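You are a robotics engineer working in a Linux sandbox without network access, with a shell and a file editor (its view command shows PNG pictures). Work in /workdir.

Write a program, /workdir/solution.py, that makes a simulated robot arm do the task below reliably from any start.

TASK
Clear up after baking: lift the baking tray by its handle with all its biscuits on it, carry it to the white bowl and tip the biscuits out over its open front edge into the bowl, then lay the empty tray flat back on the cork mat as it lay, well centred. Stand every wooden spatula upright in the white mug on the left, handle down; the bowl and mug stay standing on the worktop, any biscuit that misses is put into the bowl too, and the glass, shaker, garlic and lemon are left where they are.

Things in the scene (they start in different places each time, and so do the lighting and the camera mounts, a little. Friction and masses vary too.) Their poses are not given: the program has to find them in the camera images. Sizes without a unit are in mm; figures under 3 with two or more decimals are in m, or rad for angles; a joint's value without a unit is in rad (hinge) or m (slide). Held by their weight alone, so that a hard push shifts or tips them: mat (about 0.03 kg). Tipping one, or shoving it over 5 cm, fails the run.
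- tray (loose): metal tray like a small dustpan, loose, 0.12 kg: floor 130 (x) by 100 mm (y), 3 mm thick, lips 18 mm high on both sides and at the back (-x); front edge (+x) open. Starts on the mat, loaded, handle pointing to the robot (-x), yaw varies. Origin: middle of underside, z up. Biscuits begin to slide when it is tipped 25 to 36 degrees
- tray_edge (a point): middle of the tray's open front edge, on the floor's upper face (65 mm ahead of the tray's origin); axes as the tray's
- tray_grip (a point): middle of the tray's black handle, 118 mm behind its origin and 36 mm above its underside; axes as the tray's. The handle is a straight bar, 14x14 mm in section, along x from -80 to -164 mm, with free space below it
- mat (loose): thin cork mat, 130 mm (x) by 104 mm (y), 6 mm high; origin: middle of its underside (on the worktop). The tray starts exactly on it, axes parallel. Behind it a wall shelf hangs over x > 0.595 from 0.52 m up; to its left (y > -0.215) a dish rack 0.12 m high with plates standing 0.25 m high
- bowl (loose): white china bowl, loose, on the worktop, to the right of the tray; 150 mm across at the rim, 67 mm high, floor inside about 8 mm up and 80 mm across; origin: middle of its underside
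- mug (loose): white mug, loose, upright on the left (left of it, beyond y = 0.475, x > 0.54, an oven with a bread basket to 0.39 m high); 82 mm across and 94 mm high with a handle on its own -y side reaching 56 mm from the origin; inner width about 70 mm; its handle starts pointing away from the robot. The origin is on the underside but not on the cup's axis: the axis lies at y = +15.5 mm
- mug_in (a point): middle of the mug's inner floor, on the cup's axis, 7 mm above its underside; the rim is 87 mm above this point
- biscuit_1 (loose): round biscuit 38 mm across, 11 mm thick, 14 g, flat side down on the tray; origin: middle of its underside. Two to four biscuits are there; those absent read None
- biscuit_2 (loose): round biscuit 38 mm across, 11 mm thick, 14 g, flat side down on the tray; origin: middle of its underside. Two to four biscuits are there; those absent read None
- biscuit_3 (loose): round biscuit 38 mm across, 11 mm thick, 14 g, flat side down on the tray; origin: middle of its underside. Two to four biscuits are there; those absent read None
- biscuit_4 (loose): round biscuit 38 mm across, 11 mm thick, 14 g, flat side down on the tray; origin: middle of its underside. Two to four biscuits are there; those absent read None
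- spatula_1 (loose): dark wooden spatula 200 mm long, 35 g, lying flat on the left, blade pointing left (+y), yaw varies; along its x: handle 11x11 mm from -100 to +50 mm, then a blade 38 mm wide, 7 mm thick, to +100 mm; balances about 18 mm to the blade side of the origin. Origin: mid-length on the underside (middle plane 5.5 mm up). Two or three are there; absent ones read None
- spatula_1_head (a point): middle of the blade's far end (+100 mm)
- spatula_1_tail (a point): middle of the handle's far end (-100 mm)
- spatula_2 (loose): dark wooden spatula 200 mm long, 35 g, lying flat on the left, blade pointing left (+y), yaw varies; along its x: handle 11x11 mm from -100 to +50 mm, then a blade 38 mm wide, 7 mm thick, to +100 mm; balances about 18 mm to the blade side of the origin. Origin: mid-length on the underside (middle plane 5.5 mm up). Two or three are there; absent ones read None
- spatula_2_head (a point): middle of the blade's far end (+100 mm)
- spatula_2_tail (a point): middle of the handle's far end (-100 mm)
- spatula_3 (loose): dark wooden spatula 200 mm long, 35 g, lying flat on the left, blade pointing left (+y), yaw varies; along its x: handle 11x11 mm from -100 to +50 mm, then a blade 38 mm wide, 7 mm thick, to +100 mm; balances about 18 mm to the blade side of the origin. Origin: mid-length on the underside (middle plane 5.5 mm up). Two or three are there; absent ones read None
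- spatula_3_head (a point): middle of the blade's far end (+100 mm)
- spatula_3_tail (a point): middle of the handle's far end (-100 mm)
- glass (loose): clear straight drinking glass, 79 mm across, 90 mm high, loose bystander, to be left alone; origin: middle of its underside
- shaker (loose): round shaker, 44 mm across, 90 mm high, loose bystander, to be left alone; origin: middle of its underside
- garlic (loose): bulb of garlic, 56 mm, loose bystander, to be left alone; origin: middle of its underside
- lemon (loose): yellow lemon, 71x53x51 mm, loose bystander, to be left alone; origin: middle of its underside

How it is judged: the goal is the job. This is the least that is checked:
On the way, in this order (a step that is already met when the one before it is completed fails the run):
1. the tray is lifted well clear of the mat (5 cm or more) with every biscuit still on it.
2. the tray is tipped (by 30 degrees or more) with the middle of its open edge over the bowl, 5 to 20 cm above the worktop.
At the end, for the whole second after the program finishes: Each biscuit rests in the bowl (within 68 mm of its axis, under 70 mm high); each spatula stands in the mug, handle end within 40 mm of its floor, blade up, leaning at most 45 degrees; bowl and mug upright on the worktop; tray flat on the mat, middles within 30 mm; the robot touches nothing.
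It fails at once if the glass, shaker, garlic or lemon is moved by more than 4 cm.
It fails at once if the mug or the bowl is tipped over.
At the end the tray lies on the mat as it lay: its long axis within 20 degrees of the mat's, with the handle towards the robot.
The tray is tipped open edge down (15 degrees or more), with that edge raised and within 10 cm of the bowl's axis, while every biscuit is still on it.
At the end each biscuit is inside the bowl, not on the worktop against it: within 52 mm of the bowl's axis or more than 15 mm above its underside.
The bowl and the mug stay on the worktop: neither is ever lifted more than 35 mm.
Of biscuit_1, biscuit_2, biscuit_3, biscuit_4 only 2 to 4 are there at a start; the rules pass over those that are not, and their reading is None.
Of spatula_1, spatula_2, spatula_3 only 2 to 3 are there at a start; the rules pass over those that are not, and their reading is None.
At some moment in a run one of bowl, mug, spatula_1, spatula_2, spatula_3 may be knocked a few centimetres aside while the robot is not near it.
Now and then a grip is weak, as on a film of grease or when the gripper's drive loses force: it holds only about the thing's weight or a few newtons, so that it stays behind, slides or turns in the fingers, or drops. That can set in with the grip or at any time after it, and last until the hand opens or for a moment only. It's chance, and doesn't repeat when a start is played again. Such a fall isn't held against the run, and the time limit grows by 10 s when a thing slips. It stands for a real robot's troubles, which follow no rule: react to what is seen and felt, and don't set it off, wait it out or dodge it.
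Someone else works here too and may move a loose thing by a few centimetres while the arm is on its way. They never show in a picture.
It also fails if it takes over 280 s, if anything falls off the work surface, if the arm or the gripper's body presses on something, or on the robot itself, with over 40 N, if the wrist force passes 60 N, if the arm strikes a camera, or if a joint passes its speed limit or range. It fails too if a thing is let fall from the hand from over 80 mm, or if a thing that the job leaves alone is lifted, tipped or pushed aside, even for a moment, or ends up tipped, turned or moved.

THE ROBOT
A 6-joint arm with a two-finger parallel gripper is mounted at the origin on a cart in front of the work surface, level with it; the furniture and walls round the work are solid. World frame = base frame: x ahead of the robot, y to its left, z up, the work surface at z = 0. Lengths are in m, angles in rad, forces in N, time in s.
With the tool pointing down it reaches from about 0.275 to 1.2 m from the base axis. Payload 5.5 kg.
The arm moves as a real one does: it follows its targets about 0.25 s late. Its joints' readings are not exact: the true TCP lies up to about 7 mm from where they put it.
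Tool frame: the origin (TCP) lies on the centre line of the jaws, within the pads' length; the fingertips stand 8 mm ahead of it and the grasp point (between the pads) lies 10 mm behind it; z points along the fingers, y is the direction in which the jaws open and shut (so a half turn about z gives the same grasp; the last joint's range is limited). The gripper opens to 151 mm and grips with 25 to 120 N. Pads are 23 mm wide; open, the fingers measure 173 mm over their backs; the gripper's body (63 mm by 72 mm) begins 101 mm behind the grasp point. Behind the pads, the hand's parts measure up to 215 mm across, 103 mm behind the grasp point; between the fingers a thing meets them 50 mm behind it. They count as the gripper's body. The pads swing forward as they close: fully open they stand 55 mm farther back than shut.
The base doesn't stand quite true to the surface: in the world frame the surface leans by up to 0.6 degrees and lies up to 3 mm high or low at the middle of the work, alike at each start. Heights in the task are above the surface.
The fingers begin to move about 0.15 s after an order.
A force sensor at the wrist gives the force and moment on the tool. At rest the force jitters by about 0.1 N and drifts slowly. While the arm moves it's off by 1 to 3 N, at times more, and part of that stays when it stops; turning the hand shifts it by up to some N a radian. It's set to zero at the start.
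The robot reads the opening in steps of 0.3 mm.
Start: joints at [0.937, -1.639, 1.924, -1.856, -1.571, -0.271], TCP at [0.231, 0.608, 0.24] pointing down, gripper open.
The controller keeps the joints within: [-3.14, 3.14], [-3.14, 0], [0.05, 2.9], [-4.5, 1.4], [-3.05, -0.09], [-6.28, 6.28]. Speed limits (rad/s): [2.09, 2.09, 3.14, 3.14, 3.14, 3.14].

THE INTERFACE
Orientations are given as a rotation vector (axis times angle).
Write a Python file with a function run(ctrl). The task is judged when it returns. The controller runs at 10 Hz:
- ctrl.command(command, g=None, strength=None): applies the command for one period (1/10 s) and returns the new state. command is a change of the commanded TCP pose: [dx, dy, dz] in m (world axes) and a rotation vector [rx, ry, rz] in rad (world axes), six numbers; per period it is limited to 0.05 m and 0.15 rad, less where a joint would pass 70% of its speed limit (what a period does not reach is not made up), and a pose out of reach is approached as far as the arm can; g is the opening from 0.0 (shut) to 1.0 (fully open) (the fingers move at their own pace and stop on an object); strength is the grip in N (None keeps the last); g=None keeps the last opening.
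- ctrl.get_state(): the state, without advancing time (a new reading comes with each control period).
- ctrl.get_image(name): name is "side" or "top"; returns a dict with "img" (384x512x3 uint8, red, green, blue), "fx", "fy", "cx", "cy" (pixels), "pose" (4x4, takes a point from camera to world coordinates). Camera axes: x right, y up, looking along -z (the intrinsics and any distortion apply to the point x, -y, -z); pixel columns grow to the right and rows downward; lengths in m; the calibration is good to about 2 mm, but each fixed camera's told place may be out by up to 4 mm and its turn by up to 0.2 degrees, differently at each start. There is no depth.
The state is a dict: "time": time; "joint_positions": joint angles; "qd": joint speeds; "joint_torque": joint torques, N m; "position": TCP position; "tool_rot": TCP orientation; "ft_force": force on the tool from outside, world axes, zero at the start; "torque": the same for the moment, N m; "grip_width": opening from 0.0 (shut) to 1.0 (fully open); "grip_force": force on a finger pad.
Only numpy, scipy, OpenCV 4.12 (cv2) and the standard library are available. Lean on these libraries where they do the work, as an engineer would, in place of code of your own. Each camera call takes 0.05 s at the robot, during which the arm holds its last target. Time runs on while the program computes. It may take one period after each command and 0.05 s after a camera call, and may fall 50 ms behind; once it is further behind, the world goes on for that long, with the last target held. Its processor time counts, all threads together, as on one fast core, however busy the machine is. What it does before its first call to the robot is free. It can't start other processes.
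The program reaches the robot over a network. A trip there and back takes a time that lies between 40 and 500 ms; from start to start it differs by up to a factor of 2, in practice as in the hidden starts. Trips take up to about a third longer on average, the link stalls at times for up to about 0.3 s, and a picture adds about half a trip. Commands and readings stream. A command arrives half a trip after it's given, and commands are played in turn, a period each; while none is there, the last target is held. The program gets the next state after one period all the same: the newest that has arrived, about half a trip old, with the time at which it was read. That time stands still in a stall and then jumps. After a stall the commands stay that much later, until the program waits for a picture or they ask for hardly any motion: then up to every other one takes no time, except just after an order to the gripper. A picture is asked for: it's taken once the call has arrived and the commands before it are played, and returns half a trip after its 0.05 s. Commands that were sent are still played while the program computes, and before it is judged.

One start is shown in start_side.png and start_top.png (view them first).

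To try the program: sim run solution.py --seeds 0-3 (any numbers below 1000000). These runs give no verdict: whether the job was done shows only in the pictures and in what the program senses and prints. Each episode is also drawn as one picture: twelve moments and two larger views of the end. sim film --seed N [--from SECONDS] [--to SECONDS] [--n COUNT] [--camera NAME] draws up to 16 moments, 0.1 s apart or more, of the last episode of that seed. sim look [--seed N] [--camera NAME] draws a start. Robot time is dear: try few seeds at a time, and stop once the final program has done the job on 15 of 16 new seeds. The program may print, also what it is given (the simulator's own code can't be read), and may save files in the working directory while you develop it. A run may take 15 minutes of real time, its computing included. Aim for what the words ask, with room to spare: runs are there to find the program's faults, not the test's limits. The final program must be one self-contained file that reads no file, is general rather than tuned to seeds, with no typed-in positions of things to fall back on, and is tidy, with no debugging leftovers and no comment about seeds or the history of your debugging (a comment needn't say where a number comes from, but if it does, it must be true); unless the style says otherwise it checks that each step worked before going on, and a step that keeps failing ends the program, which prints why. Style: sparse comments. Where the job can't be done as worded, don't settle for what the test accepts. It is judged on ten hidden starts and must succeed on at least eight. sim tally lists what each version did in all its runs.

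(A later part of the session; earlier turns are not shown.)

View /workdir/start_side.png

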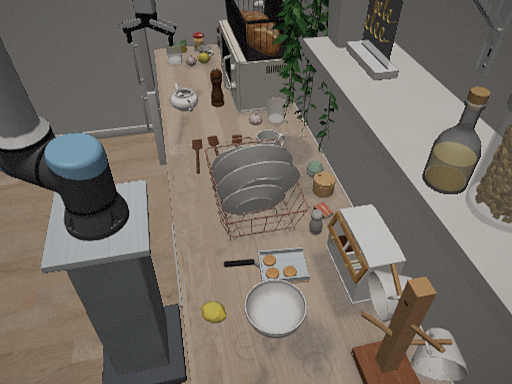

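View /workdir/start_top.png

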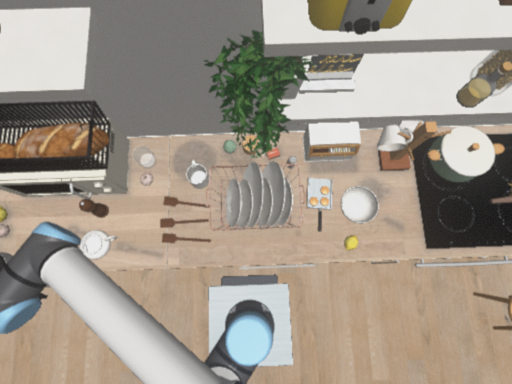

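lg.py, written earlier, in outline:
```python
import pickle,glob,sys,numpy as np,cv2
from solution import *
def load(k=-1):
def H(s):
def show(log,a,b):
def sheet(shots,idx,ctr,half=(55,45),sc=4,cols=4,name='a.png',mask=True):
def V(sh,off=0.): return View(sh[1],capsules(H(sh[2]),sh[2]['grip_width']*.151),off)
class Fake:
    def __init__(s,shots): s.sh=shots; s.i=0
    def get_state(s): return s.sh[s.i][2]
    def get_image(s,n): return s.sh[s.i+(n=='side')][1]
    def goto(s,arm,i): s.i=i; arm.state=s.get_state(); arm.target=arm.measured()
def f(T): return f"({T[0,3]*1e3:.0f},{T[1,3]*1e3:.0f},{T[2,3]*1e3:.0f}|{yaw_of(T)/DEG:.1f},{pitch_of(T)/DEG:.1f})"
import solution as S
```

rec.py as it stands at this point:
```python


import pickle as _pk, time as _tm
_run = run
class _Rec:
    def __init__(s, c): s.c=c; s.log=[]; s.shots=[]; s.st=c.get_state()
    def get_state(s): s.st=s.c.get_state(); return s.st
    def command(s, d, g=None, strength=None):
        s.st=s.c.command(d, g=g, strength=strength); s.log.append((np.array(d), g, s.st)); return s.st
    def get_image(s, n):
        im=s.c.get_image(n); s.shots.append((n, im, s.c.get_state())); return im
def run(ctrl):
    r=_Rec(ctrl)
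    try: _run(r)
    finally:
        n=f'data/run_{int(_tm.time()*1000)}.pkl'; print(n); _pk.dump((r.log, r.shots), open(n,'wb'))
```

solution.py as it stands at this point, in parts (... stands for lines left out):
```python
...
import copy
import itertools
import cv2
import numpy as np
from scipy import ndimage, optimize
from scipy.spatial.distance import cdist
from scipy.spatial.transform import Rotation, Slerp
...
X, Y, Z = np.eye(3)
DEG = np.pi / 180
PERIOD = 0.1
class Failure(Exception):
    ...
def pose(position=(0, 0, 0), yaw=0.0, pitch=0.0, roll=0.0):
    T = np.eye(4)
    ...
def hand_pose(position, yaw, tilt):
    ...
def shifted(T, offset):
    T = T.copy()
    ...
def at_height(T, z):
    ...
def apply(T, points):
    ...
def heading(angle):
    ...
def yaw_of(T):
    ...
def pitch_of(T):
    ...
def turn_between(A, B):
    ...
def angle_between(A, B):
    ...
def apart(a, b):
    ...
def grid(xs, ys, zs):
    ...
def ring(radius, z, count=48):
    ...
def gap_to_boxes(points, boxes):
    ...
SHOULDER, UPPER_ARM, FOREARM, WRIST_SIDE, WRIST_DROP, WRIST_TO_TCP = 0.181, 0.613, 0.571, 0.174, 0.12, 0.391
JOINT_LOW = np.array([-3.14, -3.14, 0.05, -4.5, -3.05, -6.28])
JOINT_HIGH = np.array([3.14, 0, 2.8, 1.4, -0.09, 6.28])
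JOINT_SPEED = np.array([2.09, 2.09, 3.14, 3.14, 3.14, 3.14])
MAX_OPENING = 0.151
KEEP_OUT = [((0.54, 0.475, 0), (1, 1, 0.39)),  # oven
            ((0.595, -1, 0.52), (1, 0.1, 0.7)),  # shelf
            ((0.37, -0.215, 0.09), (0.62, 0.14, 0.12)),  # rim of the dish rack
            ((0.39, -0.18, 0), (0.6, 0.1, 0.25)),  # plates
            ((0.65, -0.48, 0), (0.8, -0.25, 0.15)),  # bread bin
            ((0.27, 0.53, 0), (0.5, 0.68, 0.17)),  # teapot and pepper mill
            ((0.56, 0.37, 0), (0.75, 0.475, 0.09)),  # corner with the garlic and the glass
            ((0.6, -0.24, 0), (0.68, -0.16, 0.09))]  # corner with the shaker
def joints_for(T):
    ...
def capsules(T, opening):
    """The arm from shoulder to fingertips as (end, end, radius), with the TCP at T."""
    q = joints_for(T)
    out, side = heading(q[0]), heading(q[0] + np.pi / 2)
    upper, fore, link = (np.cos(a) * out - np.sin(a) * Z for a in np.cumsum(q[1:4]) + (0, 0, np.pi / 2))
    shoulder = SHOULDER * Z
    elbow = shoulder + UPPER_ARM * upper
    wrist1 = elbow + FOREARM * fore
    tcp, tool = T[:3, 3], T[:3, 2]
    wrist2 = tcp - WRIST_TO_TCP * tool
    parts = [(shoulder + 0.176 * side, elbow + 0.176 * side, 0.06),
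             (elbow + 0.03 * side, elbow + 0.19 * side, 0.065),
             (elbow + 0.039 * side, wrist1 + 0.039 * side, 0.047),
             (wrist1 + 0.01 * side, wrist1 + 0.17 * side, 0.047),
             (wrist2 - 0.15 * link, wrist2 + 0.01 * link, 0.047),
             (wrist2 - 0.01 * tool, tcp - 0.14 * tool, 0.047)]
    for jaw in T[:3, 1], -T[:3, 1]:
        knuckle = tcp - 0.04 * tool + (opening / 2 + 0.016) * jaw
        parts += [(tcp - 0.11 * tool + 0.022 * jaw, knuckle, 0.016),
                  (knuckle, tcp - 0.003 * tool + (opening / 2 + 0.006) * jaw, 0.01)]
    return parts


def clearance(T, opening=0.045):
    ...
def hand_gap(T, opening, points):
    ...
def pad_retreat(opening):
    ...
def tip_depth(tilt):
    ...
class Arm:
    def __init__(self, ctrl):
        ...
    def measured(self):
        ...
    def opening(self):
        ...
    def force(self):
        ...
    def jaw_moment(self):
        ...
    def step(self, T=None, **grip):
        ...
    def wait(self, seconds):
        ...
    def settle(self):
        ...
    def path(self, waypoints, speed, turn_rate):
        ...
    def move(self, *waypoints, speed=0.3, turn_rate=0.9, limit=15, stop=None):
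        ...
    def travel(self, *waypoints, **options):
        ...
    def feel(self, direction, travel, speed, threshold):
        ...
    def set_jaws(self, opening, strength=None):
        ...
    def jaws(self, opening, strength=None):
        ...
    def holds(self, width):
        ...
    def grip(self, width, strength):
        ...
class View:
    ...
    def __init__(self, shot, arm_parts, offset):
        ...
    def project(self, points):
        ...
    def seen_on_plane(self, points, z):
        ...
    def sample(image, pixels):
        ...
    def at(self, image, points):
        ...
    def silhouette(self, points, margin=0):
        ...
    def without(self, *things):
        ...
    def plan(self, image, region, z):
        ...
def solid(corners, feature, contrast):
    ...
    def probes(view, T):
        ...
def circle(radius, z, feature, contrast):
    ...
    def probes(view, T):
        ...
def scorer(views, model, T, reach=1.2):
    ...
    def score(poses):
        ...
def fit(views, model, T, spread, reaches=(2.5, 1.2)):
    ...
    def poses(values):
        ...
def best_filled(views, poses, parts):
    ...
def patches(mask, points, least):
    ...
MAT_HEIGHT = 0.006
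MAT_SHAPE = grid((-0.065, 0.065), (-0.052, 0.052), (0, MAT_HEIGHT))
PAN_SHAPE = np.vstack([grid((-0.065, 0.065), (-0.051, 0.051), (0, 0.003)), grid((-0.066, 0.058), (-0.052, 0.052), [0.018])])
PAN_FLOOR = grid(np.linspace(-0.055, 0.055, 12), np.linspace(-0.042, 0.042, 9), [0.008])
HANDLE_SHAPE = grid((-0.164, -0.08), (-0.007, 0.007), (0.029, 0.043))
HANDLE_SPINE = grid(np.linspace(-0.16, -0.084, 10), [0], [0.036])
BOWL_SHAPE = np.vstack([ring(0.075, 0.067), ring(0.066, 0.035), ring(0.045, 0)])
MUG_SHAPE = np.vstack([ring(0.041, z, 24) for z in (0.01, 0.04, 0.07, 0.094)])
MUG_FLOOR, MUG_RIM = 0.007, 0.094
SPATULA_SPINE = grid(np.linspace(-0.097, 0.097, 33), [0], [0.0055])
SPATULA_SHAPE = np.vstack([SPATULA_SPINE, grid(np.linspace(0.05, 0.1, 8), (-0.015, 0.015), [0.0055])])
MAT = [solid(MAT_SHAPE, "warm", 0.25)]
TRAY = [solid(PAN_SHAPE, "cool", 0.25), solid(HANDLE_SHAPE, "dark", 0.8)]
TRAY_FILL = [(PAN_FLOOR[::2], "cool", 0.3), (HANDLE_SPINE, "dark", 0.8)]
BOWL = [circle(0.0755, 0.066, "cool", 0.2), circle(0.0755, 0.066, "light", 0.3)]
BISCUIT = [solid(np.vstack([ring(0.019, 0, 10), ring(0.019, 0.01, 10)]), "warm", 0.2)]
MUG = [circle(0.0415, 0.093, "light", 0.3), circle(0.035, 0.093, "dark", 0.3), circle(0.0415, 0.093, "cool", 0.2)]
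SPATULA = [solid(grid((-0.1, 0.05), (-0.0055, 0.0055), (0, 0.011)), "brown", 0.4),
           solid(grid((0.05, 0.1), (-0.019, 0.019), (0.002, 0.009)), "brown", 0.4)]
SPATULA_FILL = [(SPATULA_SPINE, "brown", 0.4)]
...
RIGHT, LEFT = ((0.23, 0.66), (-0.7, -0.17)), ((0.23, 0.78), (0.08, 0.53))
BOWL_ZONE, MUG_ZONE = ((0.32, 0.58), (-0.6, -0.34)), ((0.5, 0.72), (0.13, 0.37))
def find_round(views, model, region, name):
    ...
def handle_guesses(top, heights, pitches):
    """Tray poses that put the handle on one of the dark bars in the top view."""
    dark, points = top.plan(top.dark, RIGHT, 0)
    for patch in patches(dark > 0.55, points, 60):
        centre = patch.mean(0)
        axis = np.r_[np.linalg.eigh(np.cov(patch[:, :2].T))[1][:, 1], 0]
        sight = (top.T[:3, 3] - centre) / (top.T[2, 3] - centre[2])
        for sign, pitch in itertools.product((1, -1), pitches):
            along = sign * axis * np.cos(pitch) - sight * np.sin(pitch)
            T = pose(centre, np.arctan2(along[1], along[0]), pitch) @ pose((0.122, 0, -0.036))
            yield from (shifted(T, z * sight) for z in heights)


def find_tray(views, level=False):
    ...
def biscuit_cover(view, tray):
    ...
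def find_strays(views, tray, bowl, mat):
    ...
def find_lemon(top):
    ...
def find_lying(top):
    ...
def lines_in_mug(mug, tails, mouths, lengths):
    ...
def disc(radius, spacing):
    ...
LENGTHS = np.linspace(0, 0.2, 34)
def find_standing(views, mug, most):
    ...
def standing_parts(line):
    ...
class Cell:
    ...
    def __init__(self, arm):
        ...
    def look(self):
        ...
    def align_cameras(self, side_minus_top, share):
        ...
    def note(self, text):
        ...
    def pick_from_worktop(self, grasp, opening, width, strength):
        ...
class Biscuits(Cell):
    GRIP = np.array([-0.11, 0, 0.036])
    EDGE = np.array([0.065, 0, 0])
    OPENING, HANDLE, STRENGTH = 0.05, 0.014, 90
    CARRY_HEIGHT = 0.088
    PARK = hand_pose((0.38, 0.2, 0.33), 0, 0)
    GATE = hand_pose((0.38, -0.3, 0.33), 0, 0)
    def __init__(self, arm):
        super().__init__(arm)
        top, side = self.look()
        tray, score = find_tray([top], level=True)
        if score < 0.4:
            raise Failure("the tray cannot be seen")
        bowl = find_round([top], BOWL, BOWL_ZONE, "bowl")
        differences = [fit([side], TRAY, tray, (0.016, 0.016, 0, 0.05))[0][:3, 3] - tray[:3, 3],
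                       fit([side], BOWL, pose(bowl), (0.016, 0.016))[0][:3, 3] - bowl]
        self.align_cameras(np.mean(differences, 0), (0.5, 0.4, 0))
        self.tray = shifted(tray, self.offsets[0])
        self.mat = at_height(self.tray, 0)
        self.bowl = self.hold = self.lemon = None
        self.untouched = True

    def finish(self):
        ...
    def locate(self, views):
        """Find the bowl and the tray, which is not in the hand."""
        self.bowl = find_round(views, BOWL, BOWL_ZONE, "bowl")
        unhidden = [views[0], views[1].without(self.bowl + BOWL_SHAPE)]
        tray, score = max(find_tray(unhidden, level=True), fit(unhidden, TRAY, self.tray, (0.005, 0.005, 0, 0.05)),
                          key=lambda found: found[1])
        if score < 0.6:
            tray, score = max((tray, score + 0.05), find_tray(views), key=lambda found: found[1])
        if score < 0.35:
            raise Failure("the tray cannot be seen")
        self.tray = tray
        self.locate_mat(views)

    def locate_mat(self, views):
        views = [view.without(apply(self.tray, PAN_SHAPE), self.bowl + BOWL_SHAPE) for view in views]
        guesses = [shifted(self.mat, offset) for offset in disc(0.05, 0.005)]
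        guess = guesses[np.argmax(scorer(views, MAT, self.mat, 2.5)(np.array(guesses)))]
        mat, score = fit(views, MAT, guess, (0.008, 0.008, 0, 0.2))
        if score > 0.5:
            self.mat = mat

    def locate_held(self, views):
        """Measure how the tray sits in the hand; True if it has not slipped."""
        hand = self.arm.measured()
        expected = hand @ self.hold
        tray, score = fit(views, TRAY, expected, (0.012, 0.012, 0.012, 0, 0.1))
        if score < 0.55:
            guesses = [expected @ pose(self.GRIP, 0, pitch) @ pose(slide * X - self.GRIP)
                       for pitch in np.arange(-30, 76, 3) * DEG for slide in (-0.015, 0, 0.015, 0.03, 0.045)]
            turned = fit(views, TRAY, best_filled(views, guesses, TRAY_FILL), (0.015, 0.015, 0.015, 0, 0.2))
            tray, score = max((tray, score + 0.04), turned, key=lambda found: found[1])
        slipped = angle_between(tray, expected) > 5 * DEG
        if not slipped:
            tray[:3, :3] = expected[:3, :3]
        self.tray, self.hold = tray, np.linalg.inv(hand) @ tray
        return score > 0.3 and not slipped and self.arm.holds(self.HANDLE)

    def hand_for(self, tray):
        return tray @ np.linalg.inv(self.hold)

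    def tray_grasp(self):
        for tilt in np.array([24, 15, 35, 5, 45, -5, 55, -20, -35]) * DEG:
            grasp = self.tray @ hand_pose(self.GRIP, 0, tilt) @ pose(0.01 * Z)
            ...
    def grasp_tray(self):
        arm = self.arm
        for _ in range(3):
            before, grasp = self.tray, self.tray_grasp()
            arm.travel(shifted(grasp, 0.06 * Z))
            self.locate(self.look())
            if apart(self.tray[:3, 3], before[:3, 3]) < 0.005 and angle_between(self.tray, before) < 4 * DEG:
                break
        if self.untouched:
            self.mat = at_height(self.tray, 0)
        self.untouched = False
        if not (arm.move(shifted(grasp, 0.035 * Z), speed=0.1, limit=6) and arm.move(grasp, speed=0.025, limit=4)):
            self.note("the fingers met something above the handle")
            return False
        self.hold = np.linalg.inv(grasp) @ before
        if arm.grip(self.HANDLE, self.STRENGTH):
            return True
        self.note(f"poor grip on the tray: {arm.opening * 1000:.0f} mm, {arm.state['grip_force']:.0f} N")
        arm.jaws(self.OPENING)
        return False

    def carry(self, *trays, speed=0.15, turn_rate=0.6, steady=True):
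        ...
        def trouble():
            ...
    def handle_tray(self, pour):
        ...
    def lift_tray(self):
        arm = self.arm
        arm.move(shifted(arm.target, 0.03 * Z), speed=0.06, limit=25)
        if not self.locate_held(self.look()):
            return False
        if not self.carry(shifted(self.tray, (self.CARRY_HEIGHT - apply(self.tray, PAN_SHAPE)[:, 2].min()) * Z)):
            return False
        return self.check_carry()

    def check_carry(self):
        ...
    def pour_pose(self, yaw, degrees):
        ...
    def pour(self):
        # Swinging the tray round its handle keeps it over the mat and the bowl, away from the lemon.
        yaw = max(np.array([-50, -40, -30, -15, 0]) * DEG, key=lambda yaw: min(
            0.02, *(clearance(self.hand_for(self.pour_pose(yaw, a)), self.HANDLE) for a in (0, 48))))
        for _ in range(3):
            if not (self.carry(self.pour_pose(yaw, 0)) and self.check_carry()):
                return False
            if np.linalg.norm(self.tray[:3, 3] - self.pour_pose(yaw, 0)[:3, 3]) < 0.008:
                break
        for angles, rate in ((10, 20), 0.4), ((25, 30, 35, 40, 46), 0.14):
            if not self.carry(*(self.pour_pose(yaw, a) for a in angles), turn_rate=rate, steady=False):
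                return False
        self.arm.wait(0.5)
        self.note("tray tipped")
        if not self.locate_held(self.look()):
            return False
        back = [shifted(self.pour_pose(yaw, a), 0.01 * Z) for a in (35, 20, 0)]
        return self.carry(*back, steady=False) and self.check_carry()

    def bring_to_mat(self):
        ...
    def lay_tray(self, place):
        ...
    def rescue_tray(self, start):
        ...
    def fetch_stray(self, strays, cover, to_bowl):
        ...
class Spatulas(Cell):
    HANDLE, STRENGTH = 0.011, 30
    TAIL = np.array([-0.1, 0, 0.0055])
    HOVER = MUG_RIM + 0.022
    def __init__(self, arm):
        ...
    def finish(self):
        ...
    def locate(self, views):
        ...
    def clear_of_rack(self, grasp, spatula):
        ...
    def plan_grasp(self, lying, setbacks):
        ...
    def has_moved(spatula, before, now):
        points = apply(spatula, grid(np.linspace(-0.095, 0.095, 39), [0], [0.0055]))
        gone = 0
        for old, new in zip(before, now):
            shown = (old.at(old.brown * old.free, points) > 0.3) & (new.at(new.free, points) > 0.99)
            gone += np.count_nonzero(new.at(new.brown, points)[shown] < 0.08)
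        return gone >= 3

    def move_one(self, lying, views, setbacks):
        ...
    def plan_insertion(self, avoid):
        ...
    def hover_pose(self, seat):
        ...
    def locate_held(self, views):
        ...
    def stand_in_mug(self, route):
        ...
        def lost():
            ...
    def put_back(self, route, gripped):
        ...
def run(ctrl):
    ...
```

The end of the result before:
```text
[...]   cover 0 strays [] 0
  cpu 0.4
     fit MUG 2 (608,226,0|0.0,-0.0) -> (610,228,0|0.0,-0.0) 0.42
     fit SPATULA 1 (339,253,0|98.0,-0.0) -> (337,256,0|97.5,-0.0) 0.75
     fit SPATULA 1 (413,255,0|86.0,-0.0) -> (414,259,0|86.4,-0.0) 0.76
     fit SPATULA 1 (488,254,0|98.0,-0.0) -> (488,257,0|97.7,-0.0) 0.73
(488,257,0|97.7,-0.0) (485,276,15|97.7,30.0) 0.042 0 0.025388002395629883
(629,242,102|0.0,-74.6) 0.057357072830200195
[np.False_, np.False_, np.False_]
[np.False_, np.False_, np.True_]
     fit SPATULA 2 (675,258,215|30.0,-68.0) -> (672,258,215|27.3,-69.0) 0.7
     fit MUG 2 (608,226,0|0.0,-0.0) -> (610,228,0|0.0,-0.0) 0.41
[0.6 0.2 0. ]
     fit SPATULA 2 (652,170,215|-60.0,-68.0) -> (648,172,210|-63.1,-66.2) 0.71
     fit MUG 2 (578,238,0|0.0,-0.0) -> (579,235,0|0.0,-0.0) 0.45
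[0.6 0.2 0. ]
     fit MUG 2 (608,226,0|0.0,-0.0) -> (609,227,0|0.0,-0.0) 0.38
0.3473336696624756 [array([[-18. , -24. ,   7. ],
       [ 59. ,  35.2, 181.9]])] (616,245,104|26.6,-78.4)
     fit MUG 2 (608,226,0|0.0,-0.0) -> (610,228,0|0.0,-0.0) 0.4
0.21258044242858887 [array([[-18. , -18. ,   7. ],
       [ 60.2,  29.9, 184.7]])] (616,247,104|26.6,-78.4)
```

```bash
cd /workdir; cat > ed.py <<'E'
def edit(*pairs):
    s=open('solution.py').read()
    for a,b in pairs:
        assert s.count(a)==1,(s.count(a),a)
        s=s.replace(a,b)
    open('solution.py','w').write(s)
def between(a,b,new):
    s=open('solution.py').read(); assert s.count(a)==1,a; i=s.index(a); j=s.index(b,i)
    open('solution.py','w').write(s[:i]+new+s[j:])
E
python3 - <<'E'
from ed import *
edit(("wrist1 + 0.039 * side, 0.047)","wrist1 + 0.039 * side, 0.053)"),
("    for patch in patches(dark > 0.55, points, 60):\n","    for patch in patches(dark > 0.55, points, 60):\n        if len(patch) > 700:\n            continue\n"),
("""            gone += np.count_nonzero(new.at(new.brown, points)[shown] < 0.08)""",
"""            bare = (new.at(new.brown, points) < 0.08) & (new.at(new.cool, points) < 0.12)
            gone += np.count_nonzero(shown & bare)"""),
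("""        tray, score = max(find_tray(unhidden, level=True), fit(unhidden, TRAY, self.tray, (0.005, 0.005, 0, 0.05)),
                          key=lambda found: found[1])
""","""        tray, score = find_tray(unhidden, level=True)
"""),
("        if score > 0.5:\n            self.mat = mat","        if score > 0.62:\n            self.mat = mat"),
("""        arm.move(shifted(arm.target, 0.03 * Z), speed=0.06, limit=25)
        if not self.locate_held(self.look()):
""","""        arm.move(shifted(arm.target, 0.03 * Z), speed=0.06, limit=25)
        if not self.locate_held(self.look()) or abs(arm.jaw_moment - self.empty_moment) < 0.14 * (self.tray[2, 2] > 0.95):
"""),
("self.bowl = self.hold = self.lemon = None","self.bowl = self.hold = self.lemon = self.empty_moment = None"),
)
between("        tray, score = fit(views, TRAY, expected,","    def hand_for","""        tray, score = fit(views, TRAY, expected, (0.01, 0.01, 0.01))
        slipped = False
        if score < 0.62:
            guesses = [expected @ pose(self.GRIP, 0, pitch) @ pose(slide * X - self.GRIP)
                       for pitch in np.arange(-30, 76, 3) * DEG for slide in (-0.015, 0, 0.015, 0.03, 0.045)]
            turned, better = fit(views, TRAY, best_filled(views, guesses, TRAY_FILL), (0.015, 0.015, 0.015, 0, 0.2))
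            slipped = better > score + 0.08
            if slipped:
                tray, score = turned, better
        self.tray, self.hold = tray, np.linalg.inv(hand) @ tray
        return score > 0.3 and not slipped and self.arm.holds(self.HANDLE)

""")
between("        for _ in range(3):\n            before, grasp","        if self.untouched:\n            self.mat","""        grasp = self.tray_grasp()
        arm.travel(shifted(grasp, 0.06 * Z))
        tray, score = fit(self.look(), TRAY, self.tray, (0.012, 0.012, 0, 0.1))
        if score < 0.35 or apart(apply(tray, self.GRIP), apply(self.tray, self.GRIP)) > 0.007:
            self.note("the tray has been moved")
            return False
""")
edit(("        self.hold = np.linalg.inv(grasp) @ before\n","        self.hold, self.empty_moment = np.linalg.inv(grasp) @ self.tray, arm.jaw_moment\n"))
E
cat >> rec.py <<'E'
_FL=[]
_fit0=fit
def fit(v,m,T,*a,**k):
    r=_fit0(v,m,T,*a,**k)
    _FL.append((_R[0].st['time'],len(_R[0].shots),[n for n in('MAT','TRAY','BOWL','BISCUIT','MUG','SPATULA') if globals()[n] is m][0],len(v),T,r[0],r[1])); return r
E
sed -i 's/    r=_Rec(ctrl)/    r=_Rec(ctrl); _R.append(r)/; s/^_run = run/_run = run; _R=[]/; s/_pk.dump((r.log, r.shots), open(n,.wb.))/_pk.dump((r.log, r.shots), open(n,"wb")); _pk.dump(_FL, open(n.replace("run_","fit_"),"wb"))/' rec.py
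cat >> lg.py <<'E'
def fits(n,only=None):
    for t,i,m,nv,A,B,sc in pickle.load(open(n.replace('run_','fit_'),'rb')):
        if not only or m in only: print(f'{t:.1f} img{i-2}',m,nv,f(A),'->',f(B),round(sc,2))
E
cat solution.py rec.py > dev.py; time sim run dev.py --seeds 0-3
```

```text
seed 0: ran (152.79 s, 3.0 s of it while the program computed)
  peaks (forces smoothed over 0.04 s; joint_speed as a share of its limit): {'wrist_N': 31.62, 'joint_speed': 0.39}; upsets: ['mug knocked at 43.0 s']
  printed:
     24.5 s: tray tipped
     41.9 s: biscuits in the bowl, tray on the mat (1 mm off centre)
    131.4 s: the spatula was stopped 85 mm up
    150.3 s: 3 spatulas stand in the mug
    150.3 s: biscuits in the bowl, tray on the mat (4 mm off centre)
    data/run_1799221271755.pkl
seed 1: ran (115.4 s, 2.23 s of it while the program computed)
  peaks (forces smoothed over 0.04 s; joint_speed as a share of its limit): {'wrist_N': 16.78, 'joint_speed': 0.39}; upsets: ['spatula_1 knocked at 35.9 s']
  printed:
     25.5 s: tray tipped
     43.2 s: biscuits in the bowl, tray on the mat (1 mm off centre)
    112.9 s: 2 spatulas stand in the mug
    112.9 s: biscuits in the bowl, tray on the mat (3 mm off centre)
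    data/run_1799221260128.pkl
seed 2: ran (124.97 s, 2.46 s of it while the program computed)
  peaks (forces smoothed over 0.04 s; joint_speed as a share of its limit): {'wrist_N': 14.0, 'joint_speed': 0.39}; upsets: ['bowl was moved 19 mm at 7.4 s', 'spatula_3 knocked at 47.8 s']
  printed:
     25.3 s: tray tipped
     42.3 s: biscuits in the bowl, tray on the mat (1 mm off centre)
     49.4 s: the spatula has been moved
    Stopped: only 1 of 2 spatulas can be seen in the mug
    data/run_1799221252889.pkl
seed 3: ran (151.19 s, 2.79 s of it while the program computed)
  peaks (forces smoothed over 0.04 s; joint_speed as a share of its limit): {'wrist_N': 19.6, 'joint_speed': 0.39}; upsets: ['bowl was moved 25 mm at 6.8 s', 'spatula_3 knocked at 29.9 s']
  printed:
     26.1 s: tray tipped
     43.8 s: biscuits in the bowl, tray on the mat (1 mm off centre)
    Stopped: only 2 of 3 spatulas can be seen in the mug
    data/run_1799221344594.pkl
seed 0 drawn, picture: /workdir/pics/film_41_0.png
seed 1 drawn, picture: /workdir/pics/film_41_1.png
seed 2 drawn, picture: /workdir/pics/film_41_2.png
seed 3 drawn, picture: /workdir/pics/film_41_3.png
4 run

real	8m12.560s
user	0m0.037s
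sys	0m0.011s
```

```bash
cd /workdir; cat > ends.py <<'E'
from lg import *
I=[]
for n in sys.argv[1:]:
    log,sh=load(n)
    k=[i for i in range(0,len(sh),2) if np.linalg.norm(sh[i][2]['position']-sh[0][2]['position'])<.02][-1]
    row=[]
    for c,hw in(((.63,.24,.12),(30,30)),((.46,-.39,.03),(50,50))):
      for j in(0,1):
        v=V(sh[k+j]);u=v.project(np.array(c))
        row.append(cv2.resize(cv2.getRectSubPix(sh[k+j][1]['img'],(hw[0]*2+j*20,hw[1]*2+j*20),tuple(map(float,u))),(220,220),interpolation=cv2.INTER_CUBIC))
    I.append(np.hstack(row));cv2.putText(I[-1],n[-10:-4],(2,12),0,.45,(255,0,0),1)
if len(I)%2:I.append(I[0]*0)
cv2.imwrite('b.png',np.vstack([np.hstack(I[i:i+2]) for i in range(0,len(I),2)])[...,::-1])
E
python3 ends.py data/run_1799221271755.pkl data/run_1799221260128.pkl data/run_1799221252889.pkl data/run_1799221344594.pkl; python3 -c "
from lg import *
n='data/run_1799221271755.pkl';fits(n);log,sh=load(n);print([(i,round(s[2]['time'])) for i,s in enumerate(sh)][::2])
sheet(sh,[i for i in range(len(sh)) if sh[i][2]['time']>55 and sh[i][2]['position'][2]>.15],(.62,.23,.14),half=(36,36),cols=6)"
```

View /workdir/b.png

View /workdir/a.png

```text
0.0 img0 TRAY 1 (508,-310,6|-6.7,-0.0) -> (508,-310,6|-6.9,-0.0) 0.75
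0.0 img0 BOWL 1 (470,-456,0|0.0,-0.0) -> (471,-457,0|0.0,-0.0) 0.48
0.0 img0 TRAY 1 (508,-310,6|-6.9,-0.0) -> (503,-307,6|-6.4,-0.0) 0.63
0.0 img0 BOWL 1 (471,-457,0|0.0,-0.0) -> (468,-452,0|0.0,-0.0) 0.59
0.0 img2 MUG 1 (614,226,0|0.0,-0.0) -> (613,227,0|0.0,-0.0) 0.46
0.0 img2 MUG 1 (613,227,0|0.0,-0.0) -> (605,219,0|0.0,-0.0) 0.34
0.0 img2 SPATULA 1 (343,254,0|98.0,-0.0) -> (341,256,0|97.6,-0.0) 0.75
0.0 img2 SPATULA 1 (417,256,0|86.0,-0.0) -> (418,260,0|86.5,-0.0) 0.75
0.0 img2 SPATULA 1 (493,255,0|98.0,-0.0) -> (492,258,0|97.7,-0.0) 0.73
0.0 img4 BOWL 2 (470,-456,0|0.0,-0.0) -> (470,-455,0|0.0,-0.0) 0.53
0.0 img4 TRAY 2 (505,-308,6|-6.9,-0.0) -> (506,-309,6|-6.6,-0.0) 0.75
0.0 img4 MAT 2 (466,-334,0|-6.9,-0.0) -> (464,-337,0|-3.3,-0.0) 0.15
7.5 img6 TRAY 2 (506,-309,6|-6.6,-0.0) -> (506,-309,6|-6.4,-0.0) 0.65
13.2 img8 TRAY 2 (506,-309,35|-6.6,0.0) -> (506,-306,34|-6.6,0.0) 0.76
14.8 img10 TRAY 2 (506,-306,87|-6.6,0.0) -> (507,-307,86|-6.6,0.0) 0.76
14.8 img10 BOWL 2 (470,-456,0|0.0,-0.0) -> (470,-455,0|0.0,-0.0) 0.56
14.8 img10 MAT 2 (506,-304,0|-6.6,-0.0) -> (504,-310,0|-7.0,-0.0) 0.72
17.5 img12 TRAY 2 (410,-383,88|-49.8,0.0) -> (408,-382,87|-49.8,0.0) 0.56
17.5 img12 TRAY 2 (410,-383,88|-49.8,0.0) -> (407,-381,86|-49.8,0.8) 0.57
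17.5 img12 BOWL 2 (470,-456,0|0.0,-0.0) -> (470,-456,0|0.0,-0.0) 0.52
17.5 img12 MAT 2 (504,-310,0|-7.0,-0.0) -> (504,-310,0|-6.4,-0.0) 0.72
24.5 img14 TRAY 2 (423,-400,125|-50.0,46.0) -> (427,-403,119|-50.0,46.0) 0.56
24.5 img14 TRAY 2 (416,-392,120|-50.0,52.0) -> (427,-402,119|-50.0,47.3) 0.57
27.4 img16 TRAY 2 (410,-385,98|-50.0,0.2) -> (406,-379,97|-50.0,0.2) 0.59
27.4 img16 TRAY 2 (410,-385,98|-50.0,0.2) -> (406,-379,97|-50.0,0.6) 0.59
27.4 img16 BOWL 2 (470,-456,0|0.0,-0.0) -> (470,-455,0|0.0,-0.0) 0.52
27.4 img16 MAT 2 (504,-310,0|-6.4,-0.0) -> (504,-310,0|-7.1,-0.0) 0.72
32.0 img18 TRAY 2 (504,-310,30|-7.2,0.0) -> (506,-309,31|-7.2,0.0) 0.73
41.9 img20 BOWL 2 (470,-456,0|0.0,-0.0) -> (470,-455,0|0.0,-0.0) 0.46
41.9 img20 TRAY 2 (503,-309,6|-6.7,-0.0) -> (503,-311,6|-7.0,-0.0) 0.75
41.9 img20 MAT 2 (469,-335,0|-7.1,-0.0) -> (464,-337,0|-5.2,-0.0) 0.14
45.1 img22 MUG 2 (566,232,0|0.0,-0.0) -> (564,236,0|0.0,-0.0) 0.44
45.1 img22 SPATULA 1 (338,253,0|98.0,-0.0) -> (337,256,0|97.5,-0.0) 0.76
45.1 img22 SPATULA 1 (413,254,0|86.0,-0.0) -> (414,259,0|86.5,-0.0) 0.75
45.1 img22 SPATULA 1 (488,254,0|98.0,-0.0) -> (488,257,0|97.7,-0.0) 0.73
61.4 img26 SPATULA 2 (614,249,211|0.4,-74.5) -> (614,248,213|-2.2,-75.4) 0.8
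61.4 img26 MUG 2 (566,238,0|0.0,-0.0) -> (565,236,0|0.0,-0.0) 0.42
77.7 img28 MUG 2 (566,232,0|0.0,-0.0) -> (564,236,0|0.0,-0.0) 0.43
77.7 img28 SPATULA 1 (339,253,0|98.0,-0.0) -> (337,255,0|97.5,-0.0) 0.75
77.7 img28 SPATULA 1 (489,255,0|98.0,-0.0) -> (488,257,0|97.7,-0.0) 0.73
94.5 img32 SPATULA 2 (613,217,211|0.3,-74.5) -> (613,215,208|-1.1,-75.0) 0.76
94.5 img32 MUG 2 (566,232,0|0.0,-0.0) -> (566,237,0|0.0,-0.0) 0.4
110.9 img34 MUG 2 (566,232,0|0.0,-0.0) -> (564,234,0|0.0,-0.0) 0.44
110.9 img34 SPATULA 1 (489,254,0|98.0,-0.0) -> (488,257,0|97.7,-0.0) 0.73
127.6 img38 SPATULA 2 (577,214,214|-17.7,-81.7) -> (579,222,207|-42.5,-80.4) 0.79
127.6 img38 MUG 2 (566,232,0|0.0,-0.0) -> (564,234,0|0.0,-0.0) 0.39
133.8 img40 SPATULA 2 (595,260,213|13.6,-79.3) -> (595,264,213|-9.0,-80.8) 0.76
133.8 img40 MUG 2 (566,232,0|0.0,-0.0) -> (564,234,0|0.0,-0.0) 0.43
150.3 img42 MUG 2 (566,232,0|0.0,-0.0) -> (564,234,0|0.0,-0.0) 0.44
150.3 img44 BOWL 2 (470,-456,0|0.0,-0.0) -> (470,-455,0|0.0,-0.0) 0.46
150.3 img44 TRAY 2 (504,-313,6|-5.3,-0.0) -> (505,-314,6|-5.4,-0.0) 0.75
150.3 img44 MAT 2 (499,-300,0|-7.1,-0.0) -> (496,-305,0|-5.0,-0.0) 0.16
[(0, 0), (2, 1), (4, 1), (6, 8), (8, 13), (10, 15), (12, 18), (14, 25), (16, 28), (18, 32), (20, 42), (22, 45), (24, 49), (26, 62), (28, 78), (30, 82), (32, 95), (34, 111), (36, 115), (38, 128), (40, 134), (42, 151), (44, 151)]
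```

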